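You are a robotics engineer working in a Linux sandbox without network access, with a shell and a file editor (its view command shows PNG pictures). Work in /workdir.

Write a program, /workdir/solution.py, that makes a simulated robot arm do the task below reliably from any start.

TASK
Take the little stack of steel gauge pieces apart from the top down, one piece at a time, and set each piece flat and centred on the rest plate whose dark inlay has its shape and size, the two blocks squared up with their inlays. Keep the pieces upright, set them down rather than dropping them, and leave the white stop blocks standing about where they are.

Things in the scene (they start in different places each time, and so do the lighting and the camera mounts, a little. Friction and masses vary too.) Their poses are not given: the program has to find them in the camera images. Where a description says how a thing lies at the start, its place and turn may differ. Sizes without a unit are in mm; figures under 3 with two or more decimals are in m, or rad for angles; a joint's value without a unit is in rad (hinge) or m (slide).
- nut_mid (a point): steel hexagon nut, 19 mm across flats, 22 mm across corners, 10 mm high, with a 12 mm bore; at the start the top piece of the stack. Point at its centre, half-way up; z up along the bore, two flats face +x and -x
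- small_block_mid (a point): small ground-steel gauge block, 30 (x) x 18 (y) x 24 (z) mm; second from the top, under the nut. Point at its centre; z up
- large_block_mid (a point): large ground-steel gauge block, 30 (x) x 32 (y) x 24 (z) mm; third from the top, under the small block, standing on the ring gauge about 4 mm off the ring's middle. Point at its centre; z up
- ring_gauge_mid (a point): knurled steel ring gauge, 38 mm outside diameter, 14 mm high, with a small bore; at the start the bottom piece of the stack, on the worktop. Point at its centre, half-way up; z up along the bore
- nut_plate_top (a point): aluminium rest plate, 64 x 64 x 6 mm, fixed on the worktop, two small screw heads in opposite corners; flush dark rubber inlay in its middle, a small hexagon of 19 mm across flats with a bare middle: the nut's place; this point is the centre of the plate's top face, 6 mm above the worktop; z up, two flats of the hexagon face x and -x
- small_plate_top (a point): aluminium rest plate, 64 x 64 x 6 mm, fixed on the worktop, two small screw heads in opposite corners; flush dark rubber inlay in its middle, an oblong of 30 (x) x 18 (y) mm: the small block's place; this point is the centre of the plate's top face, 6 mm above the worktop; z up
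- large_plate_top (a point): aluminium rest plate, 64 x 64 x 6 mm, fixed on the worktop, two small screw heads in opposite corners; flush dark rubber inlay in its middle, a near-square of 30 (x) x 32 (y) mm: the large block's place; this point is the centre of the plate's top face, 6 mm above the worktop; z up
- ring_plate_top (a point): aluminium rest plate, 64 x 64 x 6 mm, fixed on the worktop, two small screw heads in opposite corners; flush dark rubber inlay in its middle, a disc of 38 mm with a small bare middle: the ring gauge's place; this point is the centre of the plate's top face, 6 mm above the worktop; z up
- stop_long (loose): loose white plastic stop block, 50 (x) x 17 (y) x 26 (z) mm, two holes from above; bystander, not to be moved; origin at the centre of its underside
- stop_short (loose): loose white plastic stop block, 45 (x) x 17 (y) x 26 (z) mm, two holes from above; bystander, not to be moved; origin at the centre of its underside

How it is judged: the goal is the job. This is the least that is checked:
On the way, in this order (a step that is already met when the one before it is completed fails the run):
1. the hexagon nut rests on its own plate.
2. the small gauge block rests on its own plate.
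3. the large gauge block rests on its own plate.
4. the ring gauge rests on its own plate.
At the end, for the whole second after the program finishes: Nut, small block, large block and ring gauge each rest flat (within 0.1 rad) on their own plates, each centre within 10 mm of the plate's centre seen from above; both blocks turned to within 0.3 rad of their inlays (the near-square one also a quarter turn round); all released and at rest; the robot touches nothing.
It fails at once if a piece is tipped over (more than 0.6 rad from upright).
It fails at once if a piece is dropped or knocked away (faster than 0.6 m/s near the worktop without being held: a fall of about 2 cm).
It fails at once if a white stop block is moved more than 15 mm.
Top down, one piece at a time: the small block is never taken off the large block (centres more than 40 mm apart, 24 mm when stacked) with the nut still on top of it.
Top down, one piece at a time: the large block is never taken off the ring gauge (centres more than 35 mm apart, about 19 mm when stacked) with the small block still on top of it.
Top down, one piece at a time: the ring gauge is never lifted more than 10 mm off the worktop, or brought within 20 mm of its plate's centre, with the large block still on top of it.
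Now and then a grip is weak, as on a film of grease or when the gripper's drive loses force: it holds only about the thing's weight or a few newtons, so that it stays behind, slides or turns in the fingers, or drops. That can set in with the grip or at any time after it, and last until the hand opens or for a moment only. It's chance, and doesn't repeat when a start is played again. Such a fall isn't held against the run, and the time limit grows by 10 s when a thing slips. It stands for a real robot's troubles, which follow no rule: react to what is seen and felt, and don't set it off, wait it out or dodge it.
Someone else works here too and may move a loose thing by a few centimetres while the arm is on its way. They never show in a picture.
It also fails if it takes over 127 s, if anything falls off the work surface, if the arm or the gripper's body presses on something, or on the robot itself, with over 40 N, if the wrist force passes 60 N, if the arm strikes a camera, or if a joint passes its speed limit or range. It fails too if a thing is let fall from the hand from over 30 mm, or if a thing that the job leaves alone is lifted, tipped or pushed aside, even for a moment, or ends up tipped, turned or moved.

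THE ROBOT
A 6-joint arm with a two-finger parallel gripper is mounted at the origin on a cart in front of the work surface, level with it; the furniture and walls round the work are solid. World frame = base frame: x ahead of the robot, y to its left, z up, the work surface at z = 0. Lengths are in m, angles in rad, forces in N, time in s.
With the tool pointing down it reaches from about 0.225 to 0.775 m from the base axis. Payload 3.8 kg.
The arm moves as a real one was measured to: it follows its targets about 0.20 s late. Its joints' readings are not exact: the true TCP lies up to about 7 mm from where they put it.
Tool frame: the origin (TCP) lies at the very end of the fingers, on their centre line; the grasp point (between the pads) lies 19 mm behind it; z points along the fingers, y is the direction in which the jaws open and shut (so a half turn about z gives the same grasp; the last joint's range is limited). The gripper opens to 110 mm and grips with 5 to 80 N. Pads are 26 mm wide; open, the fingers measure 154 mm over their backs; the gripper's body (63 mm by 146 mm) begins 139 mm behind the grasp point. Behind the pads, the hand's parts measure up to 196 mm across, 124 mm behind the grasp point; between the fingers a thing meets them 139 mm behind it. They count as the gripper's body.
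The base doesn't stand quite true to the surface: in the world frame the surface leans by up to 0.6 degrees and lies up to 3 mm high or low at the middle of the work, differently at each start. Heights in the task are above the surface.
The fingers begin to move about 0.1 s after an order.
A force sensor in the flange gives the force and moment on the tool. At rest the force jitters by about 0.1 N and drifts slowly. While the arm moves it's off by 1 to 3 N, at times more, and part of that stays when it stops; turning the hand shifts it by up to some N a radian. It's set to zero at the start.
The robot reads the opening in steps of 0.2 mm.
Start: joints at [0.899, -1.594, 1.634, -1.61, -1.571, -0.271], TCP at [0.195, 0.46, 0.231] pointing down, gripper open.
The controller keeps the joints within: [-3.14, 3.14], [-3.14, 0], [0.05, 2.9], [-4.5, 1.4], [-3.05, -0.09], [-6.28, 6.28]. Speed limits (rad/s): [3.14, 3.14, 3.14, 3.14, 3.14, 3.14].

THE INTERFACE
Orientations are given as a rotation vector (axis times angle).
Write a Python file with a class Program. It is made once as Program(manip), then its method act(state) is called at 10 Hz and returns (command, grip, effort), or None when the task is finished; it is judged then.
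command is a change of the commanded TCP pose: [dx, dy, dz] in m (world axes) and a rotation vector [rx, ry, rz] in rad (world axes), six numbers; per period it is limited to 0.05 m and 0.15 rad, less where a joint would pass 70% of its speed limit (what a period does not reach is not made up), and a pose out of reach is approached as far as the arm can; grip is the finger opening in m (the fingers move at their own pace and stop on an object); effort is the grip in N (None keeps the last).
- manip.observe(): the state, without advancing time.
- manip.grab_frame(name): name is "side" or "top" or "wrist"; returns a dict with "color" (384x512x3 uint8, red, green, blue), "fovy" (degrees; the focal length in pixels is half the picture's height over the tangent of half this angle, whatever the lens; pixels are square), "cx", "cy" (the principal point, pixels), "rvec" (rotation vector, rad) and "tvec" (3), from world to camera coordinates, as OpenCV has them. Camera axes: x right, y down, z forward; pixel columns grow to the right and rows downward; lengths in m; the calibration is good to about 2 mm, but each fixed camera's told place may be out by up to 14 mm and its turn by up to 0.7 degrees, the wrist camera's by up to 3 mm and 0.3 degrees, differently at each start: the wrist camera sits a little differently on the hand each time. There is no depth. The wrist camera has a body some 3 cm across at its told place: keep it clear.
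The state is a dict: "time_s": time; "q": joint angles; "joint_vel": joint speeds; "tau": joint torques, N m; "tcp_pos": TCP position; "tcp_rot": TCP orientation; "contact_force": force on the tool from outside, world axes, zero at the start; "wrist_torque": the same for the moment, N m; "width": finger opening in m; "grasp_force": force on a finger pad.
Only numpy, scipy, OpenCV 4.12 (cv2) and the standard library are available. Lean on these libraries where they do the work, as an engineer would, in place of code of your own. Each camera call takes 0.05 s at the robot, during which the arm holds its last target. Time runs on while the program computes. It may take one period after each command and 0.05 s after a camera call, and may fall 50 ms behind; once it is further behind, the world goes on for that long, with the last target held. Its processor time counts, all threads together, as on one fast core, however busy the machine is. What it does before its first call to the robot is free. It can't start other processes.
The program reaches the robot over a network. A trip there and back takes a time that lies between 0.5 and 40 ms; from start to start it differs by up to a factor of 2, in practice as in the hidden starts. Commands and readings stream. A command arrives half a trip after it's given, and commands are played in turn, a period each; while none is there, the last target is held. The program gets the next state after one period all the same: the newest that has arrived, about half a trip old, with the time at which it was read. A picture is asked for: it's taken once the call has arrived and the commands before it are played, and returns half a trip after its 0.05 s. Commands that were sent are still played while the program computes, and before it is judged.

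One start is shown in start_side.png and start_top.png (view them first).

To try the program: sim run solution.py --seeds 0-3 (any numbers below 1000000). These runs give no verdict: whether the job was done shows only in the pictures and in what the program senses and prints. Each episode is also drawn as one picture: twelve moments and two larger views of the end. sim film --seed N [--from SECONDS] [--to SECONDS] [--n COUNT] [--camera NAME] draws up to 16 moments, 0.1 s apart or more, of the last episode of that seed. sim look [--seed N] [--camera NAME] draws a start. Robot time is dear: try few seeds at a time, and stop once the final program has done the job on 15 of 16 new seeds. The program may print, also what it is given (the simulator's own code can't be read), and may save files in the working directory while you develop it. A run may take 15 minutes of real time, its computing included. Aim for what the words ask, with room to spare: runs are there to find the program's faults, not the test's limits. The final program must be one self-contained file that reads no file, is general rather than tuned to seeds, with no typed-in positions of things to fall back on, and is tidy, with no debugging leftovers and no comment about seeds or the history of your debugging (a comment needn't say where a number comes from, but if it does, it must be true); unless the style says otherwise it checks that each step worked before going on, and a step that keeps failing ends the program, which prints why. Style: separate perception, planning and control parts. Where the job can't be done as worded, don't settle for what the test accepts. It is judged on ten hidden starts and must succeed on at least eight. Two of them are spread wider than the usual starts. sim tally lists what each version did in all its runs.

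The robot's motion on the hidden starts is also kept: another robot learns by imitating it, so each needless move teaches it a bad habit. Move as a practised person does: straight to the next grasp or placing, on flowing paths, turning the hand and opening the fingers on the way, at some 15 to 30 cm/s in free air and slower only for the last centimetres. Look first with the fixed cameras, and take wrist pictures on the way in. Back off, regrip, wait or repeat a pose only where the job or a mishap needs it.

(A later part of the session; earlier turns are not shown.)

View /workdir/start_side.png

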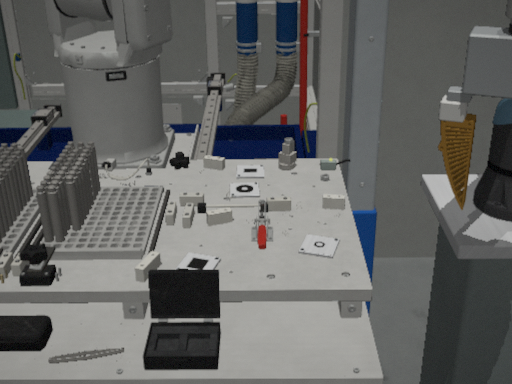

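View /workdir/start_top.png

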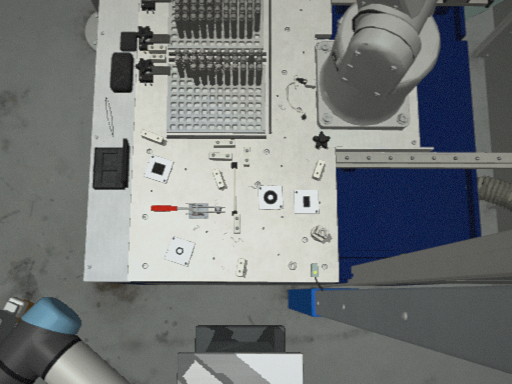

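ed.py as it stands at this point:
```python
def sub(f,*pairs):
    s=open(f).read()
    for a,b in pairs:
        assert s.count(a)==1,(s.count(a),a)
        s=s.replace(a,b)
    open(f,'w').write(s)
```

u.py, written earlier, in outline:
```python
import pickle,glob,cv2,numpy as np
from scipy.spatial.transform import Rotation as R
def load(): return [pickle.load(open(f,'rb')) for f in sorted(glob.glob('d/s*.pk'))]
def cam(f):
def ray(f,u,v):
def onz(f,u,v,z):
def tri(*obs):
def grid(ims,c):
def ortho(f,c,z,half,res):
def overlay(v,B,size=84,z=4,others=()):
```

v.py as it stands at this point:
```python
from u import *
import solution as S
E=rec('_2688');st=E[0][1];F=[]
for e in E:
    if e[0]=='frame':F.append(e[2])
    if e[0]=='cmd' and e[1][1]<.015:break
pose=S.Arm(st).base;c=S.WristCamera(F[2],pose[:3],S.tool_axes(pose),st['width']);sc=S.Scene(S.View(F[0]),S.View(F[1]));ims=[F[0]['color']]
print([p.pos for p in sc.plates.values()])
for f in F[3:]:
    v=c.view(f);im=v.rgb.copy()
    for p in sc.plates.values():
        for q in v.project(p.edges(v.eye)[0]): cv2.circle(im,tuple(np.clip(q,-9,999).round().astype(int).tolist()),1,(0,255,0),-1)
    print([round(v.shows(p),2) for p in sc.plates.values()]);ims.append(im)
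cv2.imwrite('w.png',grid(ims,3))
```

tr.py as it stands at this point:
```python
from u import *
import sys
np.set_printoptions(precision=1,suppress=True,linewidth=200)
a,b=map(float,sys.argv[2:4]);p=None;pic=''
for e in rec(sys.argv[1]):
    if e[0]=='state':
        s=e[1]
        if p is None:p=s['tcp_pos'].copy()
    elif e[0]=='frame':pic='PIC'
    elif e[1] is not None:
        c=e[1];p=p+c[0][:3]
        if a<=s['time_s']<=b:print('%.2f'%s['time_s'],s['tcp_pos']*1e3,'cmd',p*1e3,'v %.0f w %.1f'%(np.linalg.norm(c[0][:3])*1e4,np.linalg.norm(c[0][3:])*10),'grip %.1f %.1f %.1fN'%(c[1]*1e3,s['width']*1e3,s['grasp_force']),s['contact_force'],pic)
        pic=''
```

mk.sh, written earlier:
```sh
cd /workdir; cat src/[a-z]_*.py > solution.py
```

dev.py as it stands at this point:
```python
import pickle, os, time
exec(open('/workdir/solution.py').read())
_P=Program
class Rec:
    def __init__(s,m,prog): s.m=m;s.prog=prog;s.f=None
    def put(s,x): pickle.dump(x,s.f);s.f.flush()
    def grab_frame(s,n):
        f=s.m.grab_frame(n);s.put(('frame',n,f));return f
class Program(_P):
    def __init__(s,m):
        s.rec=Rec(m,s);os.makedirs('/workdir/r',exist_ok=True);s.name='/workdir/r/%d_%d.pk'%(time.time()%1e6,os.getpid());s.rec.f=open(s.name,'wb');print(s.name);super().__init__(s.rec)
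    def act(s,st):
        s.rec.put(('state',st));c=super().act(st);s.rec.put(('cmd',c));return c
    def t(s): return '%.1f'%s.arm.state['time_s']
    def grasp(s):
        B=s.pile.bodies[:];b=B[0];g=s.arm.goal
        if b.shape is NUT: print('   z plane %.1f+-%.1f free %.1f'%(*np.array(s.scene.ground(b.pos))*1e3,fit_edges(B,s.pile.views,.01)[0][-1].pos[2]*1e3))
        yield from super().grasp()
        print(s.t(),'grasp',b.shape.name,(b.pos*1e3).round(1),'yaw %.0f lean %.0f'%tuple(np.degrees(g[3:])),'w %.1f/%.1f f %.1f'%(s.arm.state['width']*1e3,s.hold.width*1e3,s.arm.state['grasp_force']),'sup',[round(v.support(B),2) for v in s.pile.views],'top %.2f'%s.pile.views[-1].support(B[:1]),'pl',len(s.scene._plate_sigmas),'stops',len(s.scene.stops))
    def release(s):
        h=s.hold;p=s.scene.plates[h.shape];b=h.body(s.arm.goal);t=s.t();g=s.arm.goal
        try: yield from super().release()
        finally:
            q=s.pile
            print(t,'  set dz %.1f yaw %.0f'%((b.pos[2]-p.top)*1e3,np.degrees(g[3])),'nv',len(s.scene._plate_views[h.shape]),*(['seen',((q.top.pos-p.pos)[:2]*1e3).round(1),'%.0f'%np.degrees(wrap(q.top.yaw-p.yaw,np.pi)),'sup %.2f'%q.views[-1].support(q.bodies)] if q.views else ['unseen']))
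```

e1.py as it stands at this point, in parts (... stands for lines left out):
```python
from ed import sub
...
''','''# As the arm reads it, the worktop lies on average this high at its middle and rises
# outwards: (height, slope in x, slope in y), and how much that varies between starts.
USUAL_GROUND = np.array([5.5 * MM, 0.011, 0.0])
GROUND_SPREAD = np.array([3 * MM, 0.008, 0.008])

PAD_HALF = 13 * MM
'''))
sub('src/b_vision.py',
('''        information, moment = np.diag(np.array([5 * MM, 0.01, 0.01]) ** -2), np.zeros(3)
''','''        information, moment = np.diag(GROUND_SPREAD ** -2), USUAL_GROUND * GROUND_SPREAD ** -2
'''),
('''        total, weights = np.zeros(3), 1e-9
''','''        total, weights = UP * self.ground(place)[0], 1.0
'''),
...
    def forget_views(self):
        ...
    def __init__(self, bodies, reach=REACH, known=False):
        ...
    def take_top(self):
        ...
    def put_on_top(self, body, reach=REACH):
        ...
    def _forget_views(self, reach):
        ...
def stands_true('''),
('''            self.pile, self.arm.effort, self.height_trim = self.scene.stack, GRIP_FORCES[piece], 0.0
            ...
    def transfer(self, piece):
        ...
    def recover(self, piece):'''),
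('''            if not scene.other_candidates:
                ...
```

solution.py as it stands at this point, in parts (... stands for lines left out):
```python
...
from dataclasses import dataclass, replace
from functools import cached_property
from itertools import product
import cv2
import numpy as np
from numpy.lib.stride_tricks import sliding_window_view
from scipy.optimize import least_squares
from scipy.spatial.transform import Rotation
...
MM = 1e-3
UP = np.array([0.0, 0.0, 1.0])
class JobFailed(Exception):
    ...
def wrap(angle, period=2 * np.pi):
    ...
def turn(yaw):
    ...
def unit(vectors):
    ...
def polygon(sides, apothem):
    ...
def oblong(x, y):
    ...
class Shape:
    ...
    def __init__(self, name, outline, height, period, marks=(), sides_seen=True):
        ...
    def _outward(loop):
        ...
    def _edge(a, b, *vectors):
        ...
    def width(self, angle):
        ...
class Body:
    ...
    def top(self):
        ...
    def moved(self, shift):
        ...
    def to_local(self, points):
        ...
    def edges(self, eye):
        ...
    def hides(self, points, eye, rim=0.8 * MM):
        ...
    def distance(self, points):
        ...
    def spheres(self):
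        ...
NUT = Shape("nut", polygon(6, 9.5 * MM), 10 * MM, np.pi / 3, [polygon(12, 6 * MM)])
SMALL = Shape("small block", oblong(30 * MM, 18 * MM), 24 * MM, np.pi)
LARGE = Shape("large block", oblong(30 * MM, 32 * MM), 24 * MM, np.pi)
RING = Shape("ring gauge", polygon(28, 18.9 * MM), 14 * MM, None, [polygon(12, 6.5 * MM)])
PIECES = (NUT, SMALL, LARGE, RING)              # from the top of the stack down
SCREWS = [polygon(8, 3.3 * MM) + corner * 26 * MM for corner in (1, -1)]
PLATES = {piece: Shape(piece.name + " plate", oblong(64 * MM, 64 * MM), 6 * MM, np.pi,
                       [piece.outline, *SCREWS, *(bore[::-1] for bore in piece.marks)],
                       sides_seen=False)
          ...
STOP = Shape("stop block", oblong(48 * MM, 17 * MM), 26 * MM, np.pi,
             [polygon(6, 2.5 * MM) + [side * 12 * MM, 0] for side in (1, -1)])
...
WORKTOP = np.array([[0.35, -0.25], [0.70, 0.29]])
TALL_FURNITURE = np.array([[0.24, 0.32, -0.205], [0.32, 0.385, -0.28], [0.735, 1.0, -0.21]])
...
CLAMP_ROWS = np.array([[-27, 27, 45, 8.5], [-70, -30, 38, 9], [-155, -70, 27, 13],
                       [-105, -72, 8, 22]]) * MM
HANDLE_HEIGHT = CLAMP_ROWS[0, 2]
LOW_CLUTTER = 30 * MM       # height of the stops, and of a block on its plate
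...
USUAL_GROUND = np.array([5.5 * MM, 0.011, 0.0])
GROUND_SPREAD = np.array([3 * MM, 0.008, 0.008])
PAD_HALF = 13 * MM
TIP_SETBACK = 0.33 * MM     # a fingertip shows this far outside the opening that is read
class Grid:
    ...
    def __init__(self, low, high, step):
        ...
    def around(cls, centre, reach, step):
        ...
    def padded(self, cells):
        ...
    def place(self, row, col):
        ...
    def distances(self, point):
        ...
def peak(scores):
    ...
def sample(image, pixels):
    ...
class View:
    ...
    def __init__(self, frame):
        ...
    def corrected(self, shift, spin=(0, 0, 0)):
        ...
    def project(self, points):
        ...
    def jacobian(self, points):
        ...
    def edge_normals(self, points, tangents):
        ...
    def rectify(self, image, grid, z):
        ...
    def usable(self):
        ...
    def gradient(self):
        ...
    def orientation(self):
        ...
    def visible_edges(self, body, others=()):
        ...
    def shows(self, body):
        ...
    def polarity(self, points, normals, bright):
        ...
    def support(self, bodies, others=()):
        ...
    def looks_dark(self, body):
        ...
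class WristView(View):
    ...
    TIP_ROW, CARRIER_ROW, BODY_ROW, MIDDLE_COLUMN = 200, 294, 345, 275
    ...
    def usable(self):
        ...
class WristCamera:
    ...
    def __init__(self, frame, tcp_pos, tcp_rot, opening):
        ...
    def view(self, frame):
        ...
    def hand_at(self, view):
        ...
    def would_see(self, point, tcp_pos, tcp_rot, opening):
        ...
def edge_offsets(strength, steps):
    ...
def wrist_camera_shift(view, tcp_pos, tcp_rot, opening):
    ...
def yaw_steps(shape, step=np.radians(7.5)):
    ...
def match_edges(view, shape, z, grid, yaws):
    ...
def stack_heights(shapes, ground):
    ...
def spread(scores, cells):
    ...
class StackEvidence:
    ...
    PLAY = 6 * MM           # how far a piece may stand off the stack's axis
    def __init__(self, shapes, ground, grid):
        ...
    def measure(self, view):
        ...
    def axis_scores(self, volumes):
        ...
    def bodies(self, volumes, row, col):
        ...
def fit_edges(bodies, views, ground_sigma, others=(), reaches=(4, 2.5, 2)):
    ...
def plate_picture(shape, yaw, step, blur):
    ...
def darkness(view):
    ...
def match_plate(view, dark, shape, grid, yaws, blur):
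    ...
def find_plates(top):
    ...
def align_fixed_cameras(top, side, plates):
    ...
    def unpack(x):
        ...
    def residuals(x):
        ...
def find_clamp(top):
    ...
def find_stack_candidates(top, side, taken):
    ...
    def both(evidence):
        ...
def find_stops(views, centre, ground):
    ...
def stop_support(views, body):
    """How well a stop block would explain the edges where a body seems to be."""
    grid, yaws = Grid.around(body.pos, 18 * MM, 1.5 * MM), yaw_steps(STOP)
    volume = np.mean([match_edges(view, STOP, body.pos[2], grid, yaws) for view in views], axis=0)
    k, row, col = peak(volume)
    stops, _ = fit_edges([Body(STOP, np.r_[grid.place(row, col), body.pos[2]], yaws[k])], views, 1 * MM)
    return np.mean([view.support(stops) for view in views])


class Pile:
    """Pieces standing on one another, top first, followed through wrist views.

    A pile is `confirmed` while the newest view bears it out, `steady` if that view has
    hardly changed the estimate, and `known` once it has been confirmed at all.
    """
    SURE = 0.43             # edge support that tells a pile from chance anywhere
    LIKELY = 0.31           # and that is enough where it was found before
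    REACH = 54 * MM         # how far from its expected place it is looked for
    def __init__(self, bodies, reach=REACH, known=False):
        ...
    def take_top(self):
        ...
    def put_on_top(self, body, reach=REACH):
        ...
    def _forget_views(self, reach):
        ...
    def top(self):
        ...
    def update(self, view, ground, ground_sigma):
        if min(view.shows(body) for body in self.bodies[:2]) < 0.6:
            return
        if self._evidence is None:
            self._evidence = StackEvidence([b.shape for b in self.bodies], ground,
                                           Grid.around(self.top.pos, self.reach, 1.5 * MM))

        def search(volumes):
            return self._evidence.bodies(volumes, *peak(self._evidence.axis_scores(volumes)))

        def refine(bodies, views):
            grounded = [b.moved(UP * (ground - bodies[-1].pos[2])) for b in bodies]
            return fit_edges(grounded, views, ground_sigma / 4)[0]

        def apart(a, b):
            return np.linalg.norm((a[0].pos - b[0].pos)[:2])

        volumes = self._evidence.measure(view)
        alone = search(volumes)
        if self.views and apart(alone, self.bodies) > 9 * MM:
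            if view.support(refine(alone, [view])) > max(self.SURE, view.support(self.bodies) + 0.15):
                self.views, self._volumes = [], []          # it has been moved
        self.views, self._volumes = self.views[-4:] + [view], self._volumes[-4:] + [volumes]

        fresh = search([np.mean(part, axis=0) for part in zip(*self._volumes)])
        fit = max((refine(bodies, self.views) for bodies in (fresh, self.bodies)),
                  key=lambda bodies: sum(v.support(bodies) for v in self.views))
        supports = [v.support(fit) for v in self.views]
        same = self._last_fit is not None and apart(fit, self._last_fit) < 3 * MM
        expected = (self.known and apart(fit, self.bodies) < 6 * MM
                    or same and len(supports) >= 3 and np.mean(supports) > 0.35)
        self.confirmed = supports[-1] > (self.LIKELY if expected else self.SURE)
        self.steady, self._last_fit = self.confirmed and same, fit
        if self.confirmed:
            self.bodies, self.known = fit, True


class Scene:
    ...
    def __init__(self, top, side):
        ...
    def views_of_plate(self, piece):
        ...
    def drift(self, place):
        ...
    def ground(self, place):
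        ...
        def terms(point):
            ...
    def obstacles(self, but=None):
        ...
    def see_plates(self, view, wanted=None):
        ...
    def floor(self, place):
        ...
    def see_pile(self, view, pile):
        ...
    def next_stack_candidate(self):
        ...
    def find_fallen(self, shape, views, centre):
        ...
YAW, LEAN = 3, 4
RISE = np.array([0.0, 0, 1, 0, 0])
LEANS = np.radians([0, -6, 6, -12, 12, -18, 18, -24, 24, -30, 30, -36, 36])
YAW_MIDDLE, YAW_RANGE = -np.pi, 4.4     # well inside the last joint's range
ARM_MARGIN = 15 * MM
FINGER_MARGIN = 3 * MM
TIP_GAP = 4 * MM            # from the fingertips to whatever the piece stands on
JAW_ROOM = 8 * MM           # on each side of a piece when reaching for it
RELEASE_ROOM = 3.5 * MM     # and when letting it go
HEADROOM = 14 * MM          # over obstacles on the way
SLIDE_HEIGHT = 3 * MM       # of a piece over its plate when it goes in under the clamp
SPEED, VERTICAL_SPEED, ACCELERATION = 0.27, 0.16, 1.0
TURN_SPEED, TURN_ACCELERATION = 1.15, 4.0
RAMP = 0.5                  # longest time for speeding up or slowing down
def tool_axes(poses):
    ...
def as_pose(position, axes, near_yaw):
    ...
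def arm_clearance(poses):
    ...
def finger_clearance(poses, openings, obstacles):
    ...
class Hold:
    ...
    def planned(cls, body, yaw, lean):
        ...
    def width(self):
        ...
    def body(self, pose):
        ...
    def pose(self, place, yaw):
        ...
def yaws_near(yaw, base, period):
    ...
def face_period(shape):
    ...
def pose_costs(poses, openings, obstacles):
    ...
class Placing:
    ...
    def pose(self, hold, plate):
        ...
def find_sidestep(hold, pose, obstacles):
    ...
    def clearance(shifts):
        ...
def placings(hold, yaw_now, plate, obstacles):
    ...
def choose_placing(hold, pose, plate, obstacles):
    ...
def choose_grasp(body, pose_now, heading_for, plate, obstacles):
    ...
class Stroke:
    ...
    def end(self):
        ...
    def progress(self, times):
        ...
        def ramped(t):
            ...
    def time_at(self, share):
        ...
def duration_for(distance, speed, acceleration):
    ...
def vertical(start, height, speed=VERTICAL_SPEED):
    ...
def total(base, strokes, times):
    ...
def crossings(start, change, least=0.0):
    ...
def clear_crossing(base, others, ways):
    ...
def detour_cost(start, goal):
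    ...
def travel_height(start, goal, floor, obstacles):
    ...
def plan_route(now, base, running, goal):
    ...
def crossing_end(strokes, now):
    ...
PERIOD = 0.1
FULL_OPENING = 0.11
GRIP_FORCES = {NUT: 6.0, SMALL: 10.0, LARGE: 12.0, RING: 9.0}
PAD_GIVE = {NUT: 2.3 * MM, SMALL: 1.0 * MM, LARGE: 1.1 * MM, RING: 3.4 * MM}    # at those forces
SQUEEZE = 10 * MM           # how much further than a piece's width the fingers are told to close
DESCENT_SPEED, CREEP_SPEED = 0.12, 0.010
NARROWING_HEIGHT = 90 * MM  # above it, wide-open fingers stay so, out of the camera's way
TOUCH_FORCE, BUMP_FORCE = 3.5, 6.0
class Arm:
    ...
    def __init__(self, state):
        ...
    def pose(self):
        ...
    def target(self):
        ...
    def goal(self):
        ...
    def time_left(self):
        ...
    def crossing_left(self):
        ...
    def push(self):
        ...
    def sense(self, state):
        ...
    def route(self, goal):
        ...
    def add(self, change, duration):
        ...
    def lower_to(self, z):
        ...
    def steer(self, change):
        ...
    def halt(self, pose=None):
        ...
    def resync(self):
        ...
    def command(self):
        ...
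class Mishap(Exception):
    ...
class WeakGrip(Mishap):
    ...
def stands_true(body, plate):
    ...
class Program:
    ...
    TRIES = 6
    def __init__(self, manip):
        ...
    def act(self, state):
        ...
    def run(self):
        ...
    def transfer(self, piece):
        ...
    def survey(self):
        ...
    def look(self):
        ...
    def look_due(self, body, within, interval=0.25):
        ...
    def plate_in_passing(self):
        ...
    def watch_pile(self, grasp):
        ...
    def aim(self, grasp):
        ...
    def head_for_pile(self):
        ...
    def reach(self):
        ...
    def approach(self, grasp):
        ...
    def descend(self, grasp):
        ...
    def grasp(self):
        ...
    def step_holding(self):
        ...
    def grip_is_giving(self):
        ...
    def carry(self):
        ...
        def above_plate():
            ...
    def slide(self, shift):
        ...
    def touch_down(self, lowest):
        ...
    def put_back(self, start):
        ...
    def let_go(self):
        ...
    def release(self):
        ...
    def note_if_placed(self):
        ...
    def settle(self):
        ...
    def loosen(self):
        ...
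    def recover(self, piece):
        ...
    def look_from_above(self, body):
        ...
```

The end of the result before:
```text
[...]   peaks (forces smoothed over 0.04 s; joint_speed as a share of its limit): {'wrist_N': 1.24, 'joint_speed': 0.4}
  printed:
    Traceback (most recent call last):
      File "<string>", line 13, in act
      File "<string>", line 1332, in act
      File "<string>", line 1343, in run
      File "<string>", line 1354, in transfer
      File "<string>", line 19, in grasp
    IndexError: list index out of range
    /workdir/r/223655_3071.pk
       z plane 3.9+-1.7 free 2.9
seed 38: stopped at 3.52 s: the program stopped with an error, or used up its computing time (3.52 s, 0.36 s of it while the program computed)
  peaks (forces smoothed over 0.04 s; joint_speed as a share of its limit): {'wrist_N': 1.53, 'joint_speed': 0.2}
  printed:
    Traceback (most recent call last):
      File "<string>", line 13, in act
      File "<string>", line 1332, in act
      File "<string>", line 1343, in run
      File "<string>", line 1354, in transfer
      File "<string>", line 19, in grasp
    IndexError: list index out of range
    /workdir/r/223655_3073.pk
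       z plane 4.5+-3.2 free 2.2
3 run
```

```bash
cd /workdir; python3 - <<'E'
from ed import sub
sub('dev.py',("B=s.pile.bodies[:];b=B[0];","B=s.pile.bodies[:];V=s.pile.views[:];b=B[0];"),
("if b.shape is NUT: print","if b.shape is NUT and V: print"),
("for v in s.pile.views],'top %.2f'%s.pile.views[-1].support(B[:1]),","for v in V],"))
E
sim run dev2.py --seeds 36-38 | grep -v drawn
```

```text
seed 36: ran (48.33 s, 0.53 s of it while the program computed)
  peaks (forces smoothed over 0.04 s; joint_speed as a share of its limit): {'wrist_N': 17.41, 'joint_speed': 0.32}
  printed:
    /workdir/r/223671_3137.pk
       z plane 7.0+-0.7 free 5.8
    4.9 grasp nut [ 554.8 -107.4   68.9] yaw -175 lean 0 w 16.7/19.0 f 6.2 sup [0.7, 0.65, 0.6, 0.62] pl 4 stops 0
    8.9 left at [515. -43.   0.] busy 0.46354872
    8.9 s, nut: emulated drop.
       z plane 6.4+-0.6 free -1.7
    11.8 grasp nut [514.9 -43.6   6.4] yaw -177 lean 0 w 16.7/19.0 f 6.5 sup [0.52, 0.58, 0.62] pl 4 stops 0
    14.3   set dz 1.6 yaw -177 nv 3 seen [-0.1  0. ] 6 sup 0.57
    15.0 belief shifted [ 29. -20.   0.]
    18.1 grasp small block [ 554.3 -106.8   45. ] yaw -240 lean 12 w 28.6/30.0 f 10.0 sup [0.71, 0.59, 0.54] pl 4 stops 0
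    22.2 left at [513. -41.   0.] busy 0.46354872
    22.2 s, small block: emulated drop.
    25.5 grasp small block [513.3 -41.9   6.4] yaw -247 lean 12 w 28.6/30.0 f 10.0 sup [0.65, 0.49, 0.55] pl 4 stops 1
    27.8   set dz -0.2 yaw -276 nv 4 seen [ 0.5 -0.1] -1 sup 0.64
    31.0 grasp large block [ 554.4 -107.1   20.9] yaw -233 lean 6 w 28.8/30.0 f 12.0 sup [0.73, 0.66, 0.69] pl 4 stops 1
    34.9 left at [515. -43.   0.] busy 0.46354872
    34.9 s, large block: emulated drop.
    38.1 grasp large block [515.3 -43.9   6.4] yaw -257 lean 6 w 28.8/30.0 f 12.0 sup [0.61, 0.58, 0.59] pl 4 stops 1
    40.1   set dz 0.6 yaw -285 nv 5 seen [ 0.8 -0.2] -0 sup 0.79
    40.8 belief shifted [-9. 34.  0.]
    43.1 grasp ring gauge [ 556.3 -105.7    6.8] yaw -285 lean 0 w 34.8/38.0 f 9.0 sup [0.61, 0.58, 0.59, 0.68] pl 4 stops 0
    45.7   set dz 0.7 yaw -285 nv 4 seen [0.  0.5] -30 sup 0.63
    All four pieces are on their plates.
seed 37: ran (52.72 s, 0.5 s of it while the program computed)
  peaks (forces smoothed over 0.04 s; joint_speed as a share of its limit): {'wrist_N': 20.81, 'joint_speed': 0.4}
  printed:
    /workdir/r/223671_3140.pk
       z plane 3.9+-1.7 free 2.9
    4.3 grasp nut [594.1 209.1  65.8] yaw -229 lean 6 w 16.3/19.0 f 6.0 sup [0.72, 0.69, 0.63, 0.43, 0.51] pl 1 stops 0
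    8.9 left at [360. 120.  -5.] busy 0.49537975
    8.9 s, nut: emulated drop.
       z plane 1.4+-1.6 free -2.4
    11.9 grasp nut [360.  120.6   1.3] yaw -230 lean 6 w 16.5/19.0 f 6.1 sup [0.44, 0.47, 0.59] pl 1 stops 1
    14.3   set dz -0.5 yaw -230 nv 2 seen [ 0.1 -0.1] 66 sup 0.60
    15.0 belief shifted [34. -7.  0.]
    18.1 grasp small block [595.2 207.9  41.3] yaw -195 lean -30 w 16.7/18.0 f 10.0 sup [0.54, 0.77, 0.74] pl 4 stops 1
    22.9 left at [360. 120.  -4.] busy 0.49537975
    22.9 s, small block: emulated drop.
    25.9 grasp small block [359.9 119.7   2. ] yaw -139 lean -30 w 16.7/18.0 f 10.0 sup [0.54, 0.67, 0.76] pl 4 stops 1
    28.7   set dz 1.7 yaw -166 nv 3 seen [0.8 0.3] 0 sup 0.70
    32.7 grasp large block [594.  209.5  16.9] yaw -193 lean 0 w 30.8/32.0 f 12.0 sup [0.54, 0.76, 0.84, 0.87] pl 4 stops 0
    37.6 left at [360. 120.  -4.] busy 0.49537975
    37.6 s, large block: emulated drop.
    40.7 grasp large block [360.6 120.3   2. ] yaw -173 lean 0 w 31.0/32.0 f 12.0 sup [0.67, 0.59, 0.7] pl 4 stops 1
    43.5   set dz 0.7 yaw -201 nv 5 seen [ 0.4 -0.2] 1 sup 0.92
    44.2 belief shifted [26. 23.  0.]
    47.2 grasp ring gauge [599.5 209.4   3.1] yaw -201 lean 0 w 33.9/38.0 f 9.0 sup [0.41, 0.69, 0.77] pl 4 stops 0
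    50.1   set dz 0.7 yaw -201 nv 5 seen [0. 0.] 7 sup 0.74
    All four pieces are on their plates.
seed 38: ran (46.88 s, 0.65 s of it while the program computed)
  peaks (forces smoothed over 0.04 s; joint_speed as a share of its limit): {'wrist_N': 14.59, 'joint_speed': 0.33}
  printed:
    /workdir/r/223671_3138.pk
       z plane 4.5+-3.2 free 0.6
    3.5 grasp nut [436.8 115.5  65. ] yaw -190 lean 0 w 16.7/19.0 f 6.3 sup [0.58, 0.57, 0.59] pl 0 stops 0
    8.2 left at [604. 124.   0.] busy 0.5162926
    8.2 s, nut: emulated drop.
       z plane 4.4+-1.1 free -2.0
    11.2 grasp nut [604.  123.7   4.4] yaw -190 lean 0 w 16.7/19.0 f 6.0 sup [0.57, 0.56, 0.65] pl 1 stops 0
    12.9   set dz 0.4 yaw -190 nv 3 seen [ 0.3 -0.2] 19 sup 0.63
    13.6 belief shifted [34. -9.  0.]
    17.6 grasp small block [440.1 116.   41.4] yaw -238 lean 18 w 28.6/30.0 f 10.0 sup [0.55, 0.62, 0.62, 0.36, 0.21] pl 2 stops 0
    18.3 s, small block: this grasp leaves no room at the plate.
    20.7 grasp small block [438.9 115.9  41.3] yaw -239 lean 18 w 28.6/30.0 f 10.0 sup [0.42, 0.39, 0.37, 0.39] pl 2 stops 0
    23.5   set dz 0.7 yaw -300 nv 5 seen [-0.7  0.5] 0 sup 0.37
    27.5 grasp large block [438.3 113.8  17. ] yaw -333 lean 0 w 31.0/32.0 f 12.0 sup [0.66, 0.72, 0.74, 0.72] pl 4 stops 0
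    31.7 left at [605. 119.  -1.] busy 0.5162926
    31.7 s, large block: emulated drop.
    34.9 grasp large block [605.5 119.4   5.5] yaw -330 lean 0 w 31.0/32.0 f 12.0 sup [0.79, 0.81, 0.85] pl 4 stops 2
    37.2   set dz -0.6 yaw -359 nv 4 seen [ 0.1 -0.4] 0 sup 0.84
    37.9 belief shifted [-21. -28.   0.]
    41.2 grasp ring gauge [441.9 114.6   2.8] yaw -329 lean 12 w 34.8/38.0 f 9.0 sup [0.74, 0.6, 0.46, 0.4] pl 4 stops 1
    44.2   set dz -1.2 yaw -329 nv 4 seen [0.1 0.3] -23 sup 0.58
    All four pieces are on their plates.
3 run
```

```bash
cd /workdir; cat > v.py <<'E'
from u import *
import sys
a,b=map(float,sys.argv[2:4]);ims=[]
for e in rec(sys.argv[1]):
    if e[0]=='state':t=e[1]['time_s']
    elif e[0]=='frame' and e[1]=='wrist' and a<=t<=b:
        im=e[2]['color'].copy();cv2.putText(im,'%.1f'%t,(5,20),0,.6,(255,0,0),2);ims.append(im)
cv2.imwrite('w.png',grid(ims[:9],3))
E
python3 v.py _3138 16 24.5
```

View /workdir/w.png

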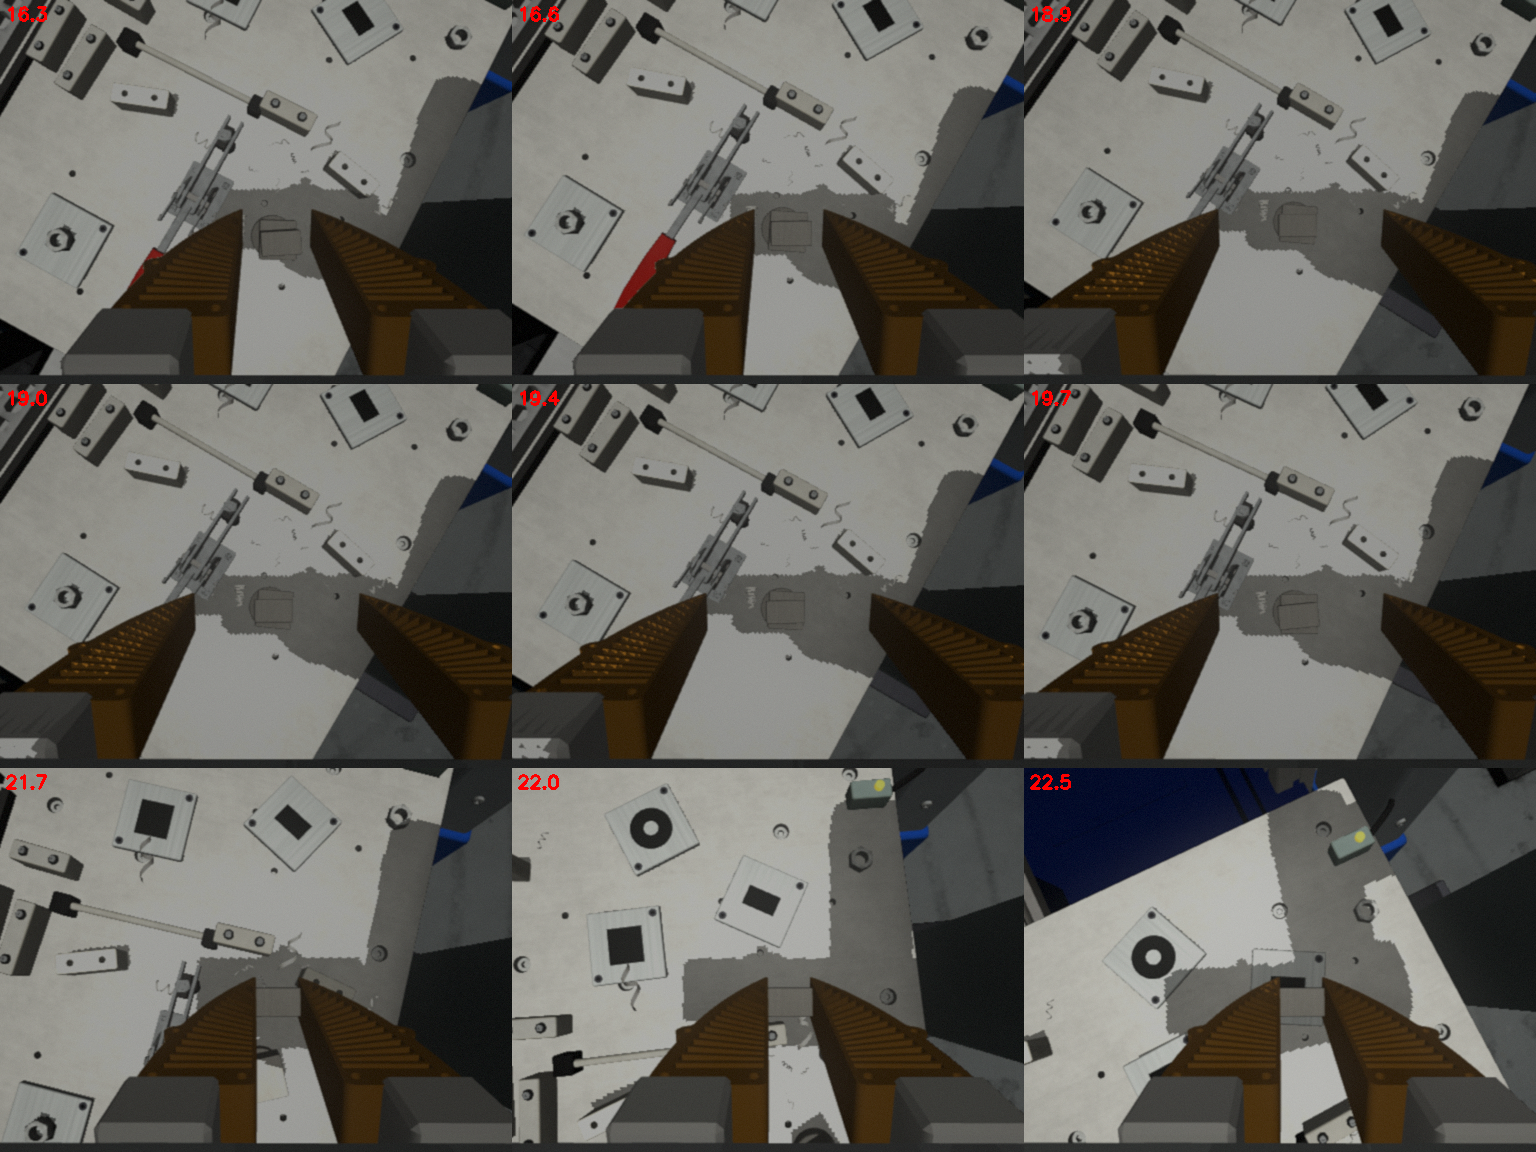

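```bash
cd /workdir; cat > e3.py <<'E'
from ed import sub
sub('src/b_vision.py',
('''    LIKELY = 0.31           # and that is enough where it was found before
''','''    LIKELY = 0.31           # that is enough where it was found before
    FAINT = 0.2             # and, in a shadow, if nothing around matches better
'''),
('''        self.confirmed = supports[-1] > (self.LIKELY if expected else self.SURE)
''','''        unrivalled = expected and apart(alone, fit) < 3 * MM and not view.looks_dark(fit[0])
        self.confirmed = supports[-1] > (self.FAINT if unrivalled else self.LIKELY if expected else self.SURE)
'''))
E
python3 e3.py; sh mk.sh; python3 -m pyflakes solution.py; awk 'length>110{print FILENAME":"FNR": "length}' solution.py; sim run dev.py --seeds 40-47 | grep -v drawn
```

```text
seed 40: stopped at 13.89 s: the force at the wrist passed 60 N (13.89 s, 0.37 s of it while the program computed)
  peaks (forces smoothed over 0.04 s; joint_speed as a share of its limit): {'wrist_N': 60.04, 'joint_speed': 0.24}
  printed:
    /workdir/r/223764_3243.pk
       z plane 6.0+-0.7 free 5.0
    4.7 grasp nut [ 529.4 -106.2   68. ] yaw -142 lean -6 w 16.7/19.0 f 6.0 sup [0.56, 0.45, 0.52] pl 3 stops 0
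    7.4   set dz -1.3 yaw -157 nv 5 seen [0.7 0. ] -0 sup 0.56
    10.9 grasp small block [ 528.5 -104.3   45.2] yaw -168 lean -6 w 16.9/18.0 f 10.0 sup [0.56, 0.63, 0.62] pl 3 stops 0
seed 41: ran (30.89 s, 0.4 s of it while the program computed)
  peaks (forces smoothed over 0.04 s; joint_speed as a share of its limit): {'wrist_N': 12.2, 'joint_speed': 0.24}
  printed:
    /workdir/r/223764_3242.pk
       z plane 7.4+-1.7 free 5.2
    4.0 grasp nut [629.7 234.2  68.8] yaw -184 lean -18 w 16.3/19.0 f 6.0 sup [0.62, 0.61, 0.6] pl 1 stops 0
    7.4   set dz -0.5 yaw -184 nv 4 seen [ 1.1 -0.1] 17 sup 0.46
    11.3 grasp small block [631.3 234.3  43.5] yaw -139 lean -24 w 16.9/18.0 f 10.0 sup [0.62, 0.51, 0.53] pl 4 stops 0
    15.0   set dz -1.6 yaw -155 nv 5 seen [1.  0.6] 1 sup 0.59
    19.3 grasp large block [630.4 234.2  19.8] yaw -146 lean 0 w 31.0/32.0 f 12.0 sup [0.56, 0.63, 0.66, 0.66] pl 4 stops 0
    21.9   set dz 0.4 yaw -147 nv 3 seen [0.6 0.6] 0 sup 0.86
    25.3 grasp ring gauge [628.5 231.    5.8] yaw -147 lean 0 w 34.8/37.9 f 9.0 sup [0.53, 0.52, 0.6] pl 4 stops 1
    28.2   set dz -1.3 yaw -147 nv 4 seen [0.8 0.4] 15 sup 0.68
    All four pieces are on their plates.
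seed 42: ran (29.94 s, 0.36 s of it while the program computed)
  peaks (forces smoothed over 0.04 s; joint_speed as a share of its limit): {'wrist_N': 14.04, 'joint_speed': 0.41}
  printed:
    /workdir/r/223764_3245.pk
       z plane 8.6+-1.7 free 8.2
    3.7 grasp nut [585.  224.6  70.5] yaw -181 lean 0 w 16.7/19.0 f 6.0 sup [0.57, 0.6, 0.53] pl 2 stops 0
    6.4   set dz 0.4 yaw -181 nv 3 seen [-0.1 -0.1] 6 sup 0.62
    9.7 grasp small block [586.4 225.4  46.4] yaw -151 lean -6 w 17.2/18.0 f 10.0 sup [0.66, 0.38, 0.7] pl 2 stops 0
    13.1   set dz -1.4 yaw -151 nv 2 seen [0.8 0.3] -0 sup 0.60
    17.0 grasp large block [586.  223.9  22.6] yaw -156 lean 0 w 31.0/32.0 f 12.0 sup [0.57, 0.7, 0.79] pl 3 stops 0
    19.7   set dz 0.4 yaw -199 nv 4 seen [ 0.7 -0.1] 0 sup 0.88
    23.4 grasp ring gauge [589.8 226.7   8.7] yaw -184 lean -24 w 34.5/38.0 f 9.0 sup [0.23, 0.64, 0.68, 0.71] pl 3 stops 1
    27.3   set dz -0.4 yaw -154 nv 3 seen [0.5 0.1] -9 sup 0.67
    All four pieces are on their plates.
seed 43: ran (32.72 s, 0.38 s of it while the program computed)
  peaks (forces smoothed over 0.04 s; joint_speed as a share of its limit): {'wrist_N': 24.19, 'joint_speed': 0.36}
  printed:
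    /workdir/r/223764_3250.pk
       z plane 8.4+-1.3 free 7.3
    4.7 grasp nut [ 625.8 -118.9   70.4] yaw -204 lean 0 w 16.7/19.0 f 6.0 sup [0.34, 0.47, 0.44] pl 3 stops 0
    8.1   set dz -0.4 yaw -204 nv 4 seen [-1.3  0.3] 20 sup 0.55
    12.1 grasp small block [ 624.2 -118.7   48. ] yaw -235 lean 0 w 17.2/18.0 f 10.0 sup [0.47, 0.34, 0.54] pl 4 stops 0
    15.4   set dz -1.3 yaw -153 nv 4 seen [0.5 0.2] 1 sup 0.67
    18.3 grasp large block [ 625.  -119.4   24.6] yaw -141 lean 0 w 28.8/30.0 f 12.0 sup [0.53, 0.58, 0.63] pl 4 stops 0
    20.9   set dz 4.1 yaw -124 nv 5 seen [ 0.1 -1. ] -0 sup 0.81
    25.1 grasp ring gauge [ 629.1 -123.1    8.5] yaw -139 lean -24 w 33.4/38.0 f 9.0 sup [0.47, 0.63, 0.66, 0.59] pl 4 stops 0
    25.5 s, ring gauge: it slipped out of the fingers.
    28.0 grasp ring gauge [ 626.6 -124.4    8.5] yaw -139 lean -24 w 33.4/37.9 f 9.0 sup [0.72, 0.74, 0.7] pl 4 stops 0
    30.1   set dz 0.4 yaw -139 nv 3 seen [ 0.5 -0.3] -6 sup 0.65
    All four pieces are on their plates.
seed 44: ran (30.41 s, 0.47 s of it while the program computed)
  peaks (forces smoothed over 0.04 s; joint_speed as a share of its limit): {'wrist_N': 13.15, 'joint_speed': 0.48}
  printed:
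    /workdir/r/223800_3275.pk
       z plane 4.7+-1.0 free 3.1
    5.3 grasp nut [591.1 -17.   66.7] yaw -248 lean 12 w 16.5/19.0 f 6.0 sup [0.42, 0.31, 0.37, 0.53, 0.55] pl 3 stops 0
    8.2   set dz 0.7 yaw -248 nv 0 seen [-0.2  0.5] 72 sup 0.49
    11.9 grasp small block [592.1 -15.1  42.5] yaw -245 lean 18 w 28.6/30.0 f 10.0 sup [0.26, 0.51, 0.42] pl 3 stops 0
    14.4   set dz 0.6 yaw -276 nv 5 seen [0.9 0.4] -1 sup 0.78
    18.2 grasp large block [590.1 -15.6  17.4] yaw -251 lean 0 w 29.0/30.0 f 12.0 sup [0.48, 0.74, 0.74, 0.74] pl 3 stops 1
    21.0   set dz -3.3 yaw -303 nv 4 seen [-0.4 -0.9] 0 sup 0.74
    24.7 grasp ring gauge [587.9 -17.8   4.9] yaw -228 lean 0 w 34.8/37.9 f 9.0 sup [0.42, 0.45, 0.62, 0.61] pl 3 stops 2
    27.8   set dz 0.5 yaw -228 nv 4 seen [-0.1  0.4] 15 sup 0.63
    All four pieces are on their plates.
seed 45: ran (37.6 s, 0.55 s of it while the program computed)
  peaks (forces smoothed over 0.04 s; joint_speed as a share of its limit): {'wrist_N': 12.61, 'joint_speed': 0.31}
  printed:
    /workdir/r/223815_3284.pk
       z plane 7.7+-1.4 free 7.2
    5.1 grasp nut [ 624.  -163.3   69.6] yaw -112 lean -24 w 16.3/19.0 f 6.1 sup [0.64, 0.71, 0.73] pl 2 stops 0
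    7.9   set dz 3.1 yaw -112 nv 0 seen [-0.2 -3. ] 77 sup 0.47
    13.4 grasp small block [ 623.1 -162.7   45.6] yaw -204 lean 0 w 17.2/18.0 f 10.0 sup [0.6, 0.64, 0.66, 0.65, 0.57] pl 2 stops 0
    15.6 s, small block: the grip gave way, so it was put back.
    16.7 grasp small block [ 623.1 -162.7   45.6] yaw -204 lean 0 w 17.2/18.0 f 10.0 sup [] pl 2 stops 0
    20.0   set dz 1.5 yaw -157 nv 2 seen [0.6 0.4] -0 sup 0.61
    24.5 grasp large block [ 622.2 -162.8   21.1] yaw -117 lean -6 w 28.8/30.0 f 12.0 sup [0.59, 0.65, 0.71] pl 3 stops 0
    28.0   set dz 0.3 yaw -92 nv 4 seen [-0.2  0.2] 0 sup 0.83
    33.0 grasp ring gauge [ 624.9 -164.2    6.9] yaw -122 lean -18 w 33.4/38.0 f 9.0 sup [0.68, 0.69, 0.69, 0.64] pl 3 stops 0
    35.0   set dz -0.3 yaw -122 nv 3 seen [0.7 0.1] 37 sup 0.64
    All four pieces are on their plates.
seed 46: ran (30.52 s, 0.37 s of it while the program computed)
  peaks (forces smoothed over 0.04 s; joint_speed as a share of its limit): {'wrist_N': 15.68, 'joint_speed': 0.43}
  printed:
    /workdir/r/223816_3287.pk
       z plane 4.7+-1.2 free 4.5
    4.8 grasp nut [ 517.6 -175.6   66.6] yaw -146 lean -18 w 16.7/19.0 f 6.0 sup [0.68, 0.61, 0.66, 0.65] pl 3 stops 0
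    7.2   set dz -0.6 yaw -146 nv 5 seen [0.8 0.6] -16 sup 0.53
    10.5 grasp small block [ 517.1 -175.3   43.2] yaw -87 lean -24 w 28.6/30.0 f 10.0 sup [0.67, 0.64, 0.7] pl 3 stops 0
    14.2   set dz -0.3 yaw -90 nv 5 seen [-0.   0.5] 0 sup 0.88
    18.2 grasp large block [ 516.8 -174.1   19.3] yaw -91 lean -24 w 28.6/30.0 f 12.0 sup [0.62, 0.66, 0.59] pl 4 stops 0
    21.2   set dz 0.5 yaw -71 nv 5 seen [0.  0.3] 1 sup 0.87
    25.7 grasp ring gauge [ 513.9 -175.     5.4] yaw -101 lean -18 w 34.5/38.0 f 9.0 sup [0.76, 0.64, 0.68, 0.64] pl 4 stops 0
    27.9   set dz -0.3 yaw -101 nv 4 seen [0.2 0.4] 11 sup 0.64
    All four pieces are on their plates.
seed 47: ran (28.16 s, 0.38 s of it while the program computed)
  peaks (forces smoothed over 0.04 s; joint_speed as a share of its limit): {'wrist_N': 11.79, 'joint_speed': 0.46}
  printed:
    /workdir/r/223840_3305.pk
       z plane 4.0+-1.2 free -1.6
    4.3 grasp nut [484.2 -57.2  65.9] yaw -182 lean -6 w 16.3/19.0 f 6.0 sup [0.6, 0.53, 0.41] pl 2 stops 0
    7.3   set dz 0.5 yaw -182 nv 5 seen [-0.4 -0.6] -0 sup 0.56
    10.8 grasp small block [484.9 -54.9  42.2] yaw -195 lean -6 w 28.6/30.0 f 10.0 sup [0.49, 0.52, 0.6] pl 3 stops 0
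    13.6   set dz 2.9 yaw -250 nv 2 seen [0.1 0.8] -1 sup 0.55
    17.2 grasp large block [484.4 -54.3  18. ] yaw -198 lean -36 w 28.4/30.0 f 12.0 sup [0.49, 0.49, 0.63] pl 4 stops 1
    20.3   set dz 0.5 yaw -95 nv 5 seen [0.1 1.3] 1 sup 0.86
    23.4 grasp ring gauge [487.5 -49.4   4.1] yaw -95 lean -6 w 34.1/38.0 f 9.2 sup [0.33, 0.36, 0.73] pl 4 stops 0
    25.5   set dz -0.2 yaw -95 nv 3 seen [ 0.7 -0.2] 8 sup 0.69
    All four pieces are on their plates.
8 run
```

```bash
cd /workdir; python3 tr.py _3243 11.5 14; python3 v.py _3243 11.5 14; sim film --seed 40 --from 12.4 --to 13.9 --n 6
```

View /workdir/w.png

```text
11.58 [531.4 -93.7  77.5] cmd [551.6 -41.6  78.5] v 261 w 0.1 grip 8.0 16.9 10.0N [ 0.9 -2.1 -1.2] 
11.68 [536.8 -80.2  78.1] cmd [561.5 -16.5  78.5] v 270 w 0.1 grip 8.0 16.9 10.0N [ 0.4 -2.4 -1.5] 
11.78 [544.5 -61.2  78.3] cmd [571.4   8.6  78.5] v 270 w 0.1 grip 8.0 16.9 10.0N [-0.3 -2.9 -1.5] 
11.88 [553.6 -38.8  78.4] cmd [581.2  33.8  78.5] v 270 w 0.1 grip 8.0 16.9 10.0N [ 0.3 -0.5 -1.5] 
11.98 [563.1 -14.7  78.5] cmd [591.1  58.9  78.5] v 270 w 0.1 grip 8.0 16.9 10.0N [ 1.2 -1.2 -1.5] 
12.08 [572.9  10.   78.5] cmd [600.9  84.   78.5] v 270 w 0.1 grip 8.0 16.9 10.0N [ 1.2 -0.1 -1.1] 
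12.18 [582.7  34.9  78.5] cmd [610.8 109.2  78.5] v 270 w 0.1 grip 8.0 16.9 10.0N [0.6 0.3 0.1] 
12.28 [592.6  60.   78.6] cmd [620.7 134.3  78.5] v 270 w 0.1 grip 8.0 16.9 10.0N [ 1.1 -0.6 -1.1] 
12.38 [602.5  85.1  78.6] cmd [630.5 159.4  78.5] v 270 w 0.1 grip 8.0 16.9 10.0N [ 2.1 -1.1 -1.6] 
12.48 [612.3 110.2  78.7] cmd [640.4 184.6  78.5] v 270 w 0.1 grip 8.0 16.9 10.0N [ 1.1 -0.2 -2.6] 
12.58 [622.2 135.4  78.7] cmd [650.2 209.7  78.5] v 270 w 0.1 grip 8.0 16.9 10.0N [ 0.7 -1.1 -1.8] PIC
12.73 [635.3 169.4  78.6] cmd [660.1 234.9  78.5] v 270 w 0.1 grip 8.0 16.9 10.0N [-0.2 -0.9 -1.4] 
12.83 [643.2 189.6  78.6] cmd [669.8 259.7  78.5] v 267 w 0.1 grip 8.0 16.9 10.0N [ 0.1 -1.5 -0.7] 
12.93 [652.3 212.4  78.7] cmd [678.3 281.2  78.5] v 231 w 0.1 grip 8.0 16.9 10.0N [ 0.1 -0.3 -2.2] 
13.03 [661.9 236.3  78.8] cmd [684.  296.   78.1] v 159 w 0.1 grip 8.0 16.9 10.0N [ 0.6 -0.5 -0.5] PIC
13.18 [673.6 267.3  78.5] cmd [686.9 303.1  75.5] v 81 w 0.0 grip 8.0 16.9 10.0N [-1.7  1.1 -2.3] 
13.28 [679.1 282.   78.2] cmd [687.5 304.8  69.4] v 64 w 0.0 grip 8.0 16.9 10.0N [-0.4 -0.1 -1.9] 
13.38 [683.3 293.3  76.9] cmd [687.5 304.8  59.8] v 96 w 0.0 grip 8.0 16.9 10.0N [ 1.3 -0.2 -0.4] PIC
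13.53 [686.4 301.8  71.6] cmd [687.5 304.8  48.2] v 117 w 0.0 grip 8.0 16.9 10.0N [ 0.3 -0.2 -0.8] 
13.63 [687.1 303.7  65.8] cmd [687.5 304.8  36.6] v 115 w 0.0 grip 8.0 16.9 10.0N [ 0.7 -0.6 -1.1] 
13.73 [687.5 304.4  57.1] cmd [687.5 304.8  27.4] v 93 w 0.0 grip 8.0 17.2 10.1N [-1.  -3.4 11.8] 
13.83 [688.6 304.6  49. ] cmd [687.5 304.8  21.7] v 57 w 0.0 grip 8.0 17.6 21.1N [-4.9 -4.7 41.2] 
picture: /workdir/pics/part_4_40.png
```

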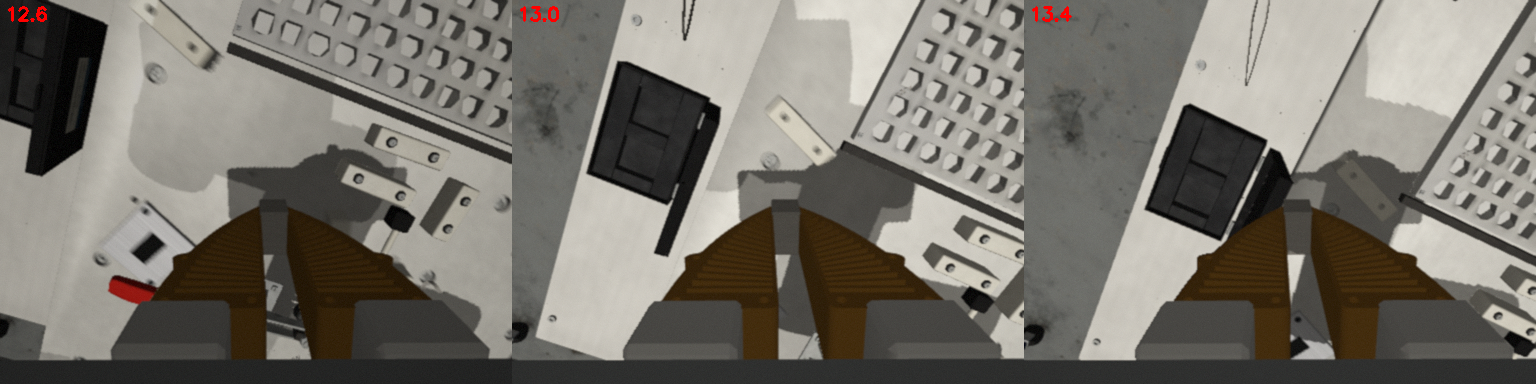

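```bash
cd /workdir; cat plan_test.py; python3 - <<'E'
from u import *
E=rec('_3243');F=[e[2] for e in E if e[0]=='frame'][:3]
cv2.imwrite('w.png',cv2.resize(grid([f['color'] for f in F[:2]],2),None,fx=1.8,fy=1.8,interpolation=cv2.INTER_CUBIC))
print(type(load()[0]), load()[0].keys())
E
```

View /workdir/w.png

```text
from u import *
from solution import *
import time
np.set_printoptions(precision=0,suppress=True,linewidth=200)
for k,d in enumerate(load()):
    t=time.process_time();sc=Scene(View(d['top']),View(d['side']));t=time.process_time()-t
    pose=Arm(d['st']).base;o='%d %.2f %s'%(k,t,sc.stack.top.pos[:2]*1e3)
    for pc in PIECES:
        b=sc.stack.top;t=time.process_time()
        try:
            y,l=choose_grasp(b,pose,pose,sc.plates[pc],sc.obstacles(but=sc.stack));t=time.process_time()-t
            h=Hold.planned(b,y,l);g=h.pose(b.pos,y);sc.stack.bodies.pop(0);p=choose_placing(h,g,sc.plates[pc],sc.obstacles());e=p.pose(h,sc.plates[pc])
            o+=' | %.0fms %.0f L%.0f %.0f c%.1f'%(t*1e3,np.degrees(y-pose[3]),np.degrees(l),np.degrees(e[3]-y),p.cost)
            dc=detour_cost(pose,g),detour_cost(g,e)
            if max(dc)>0:o+=' D%.1f,%.1f'%dc
            if p.sidestep.any() or p.nudge.any(): o+=' S%s N%s'%(p.sidestep[:2]*1e3,p.nudge[:2]*1e3)
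            pose=e;sc.placed[pc]=h.body(e)
        except JobFailed as e: o+=' FAIL';sc.stack.bodies.pop(0)
    print(o)
<class 'dict'> dict_keys(['side', 'top', 'wrist', 'st'])
```

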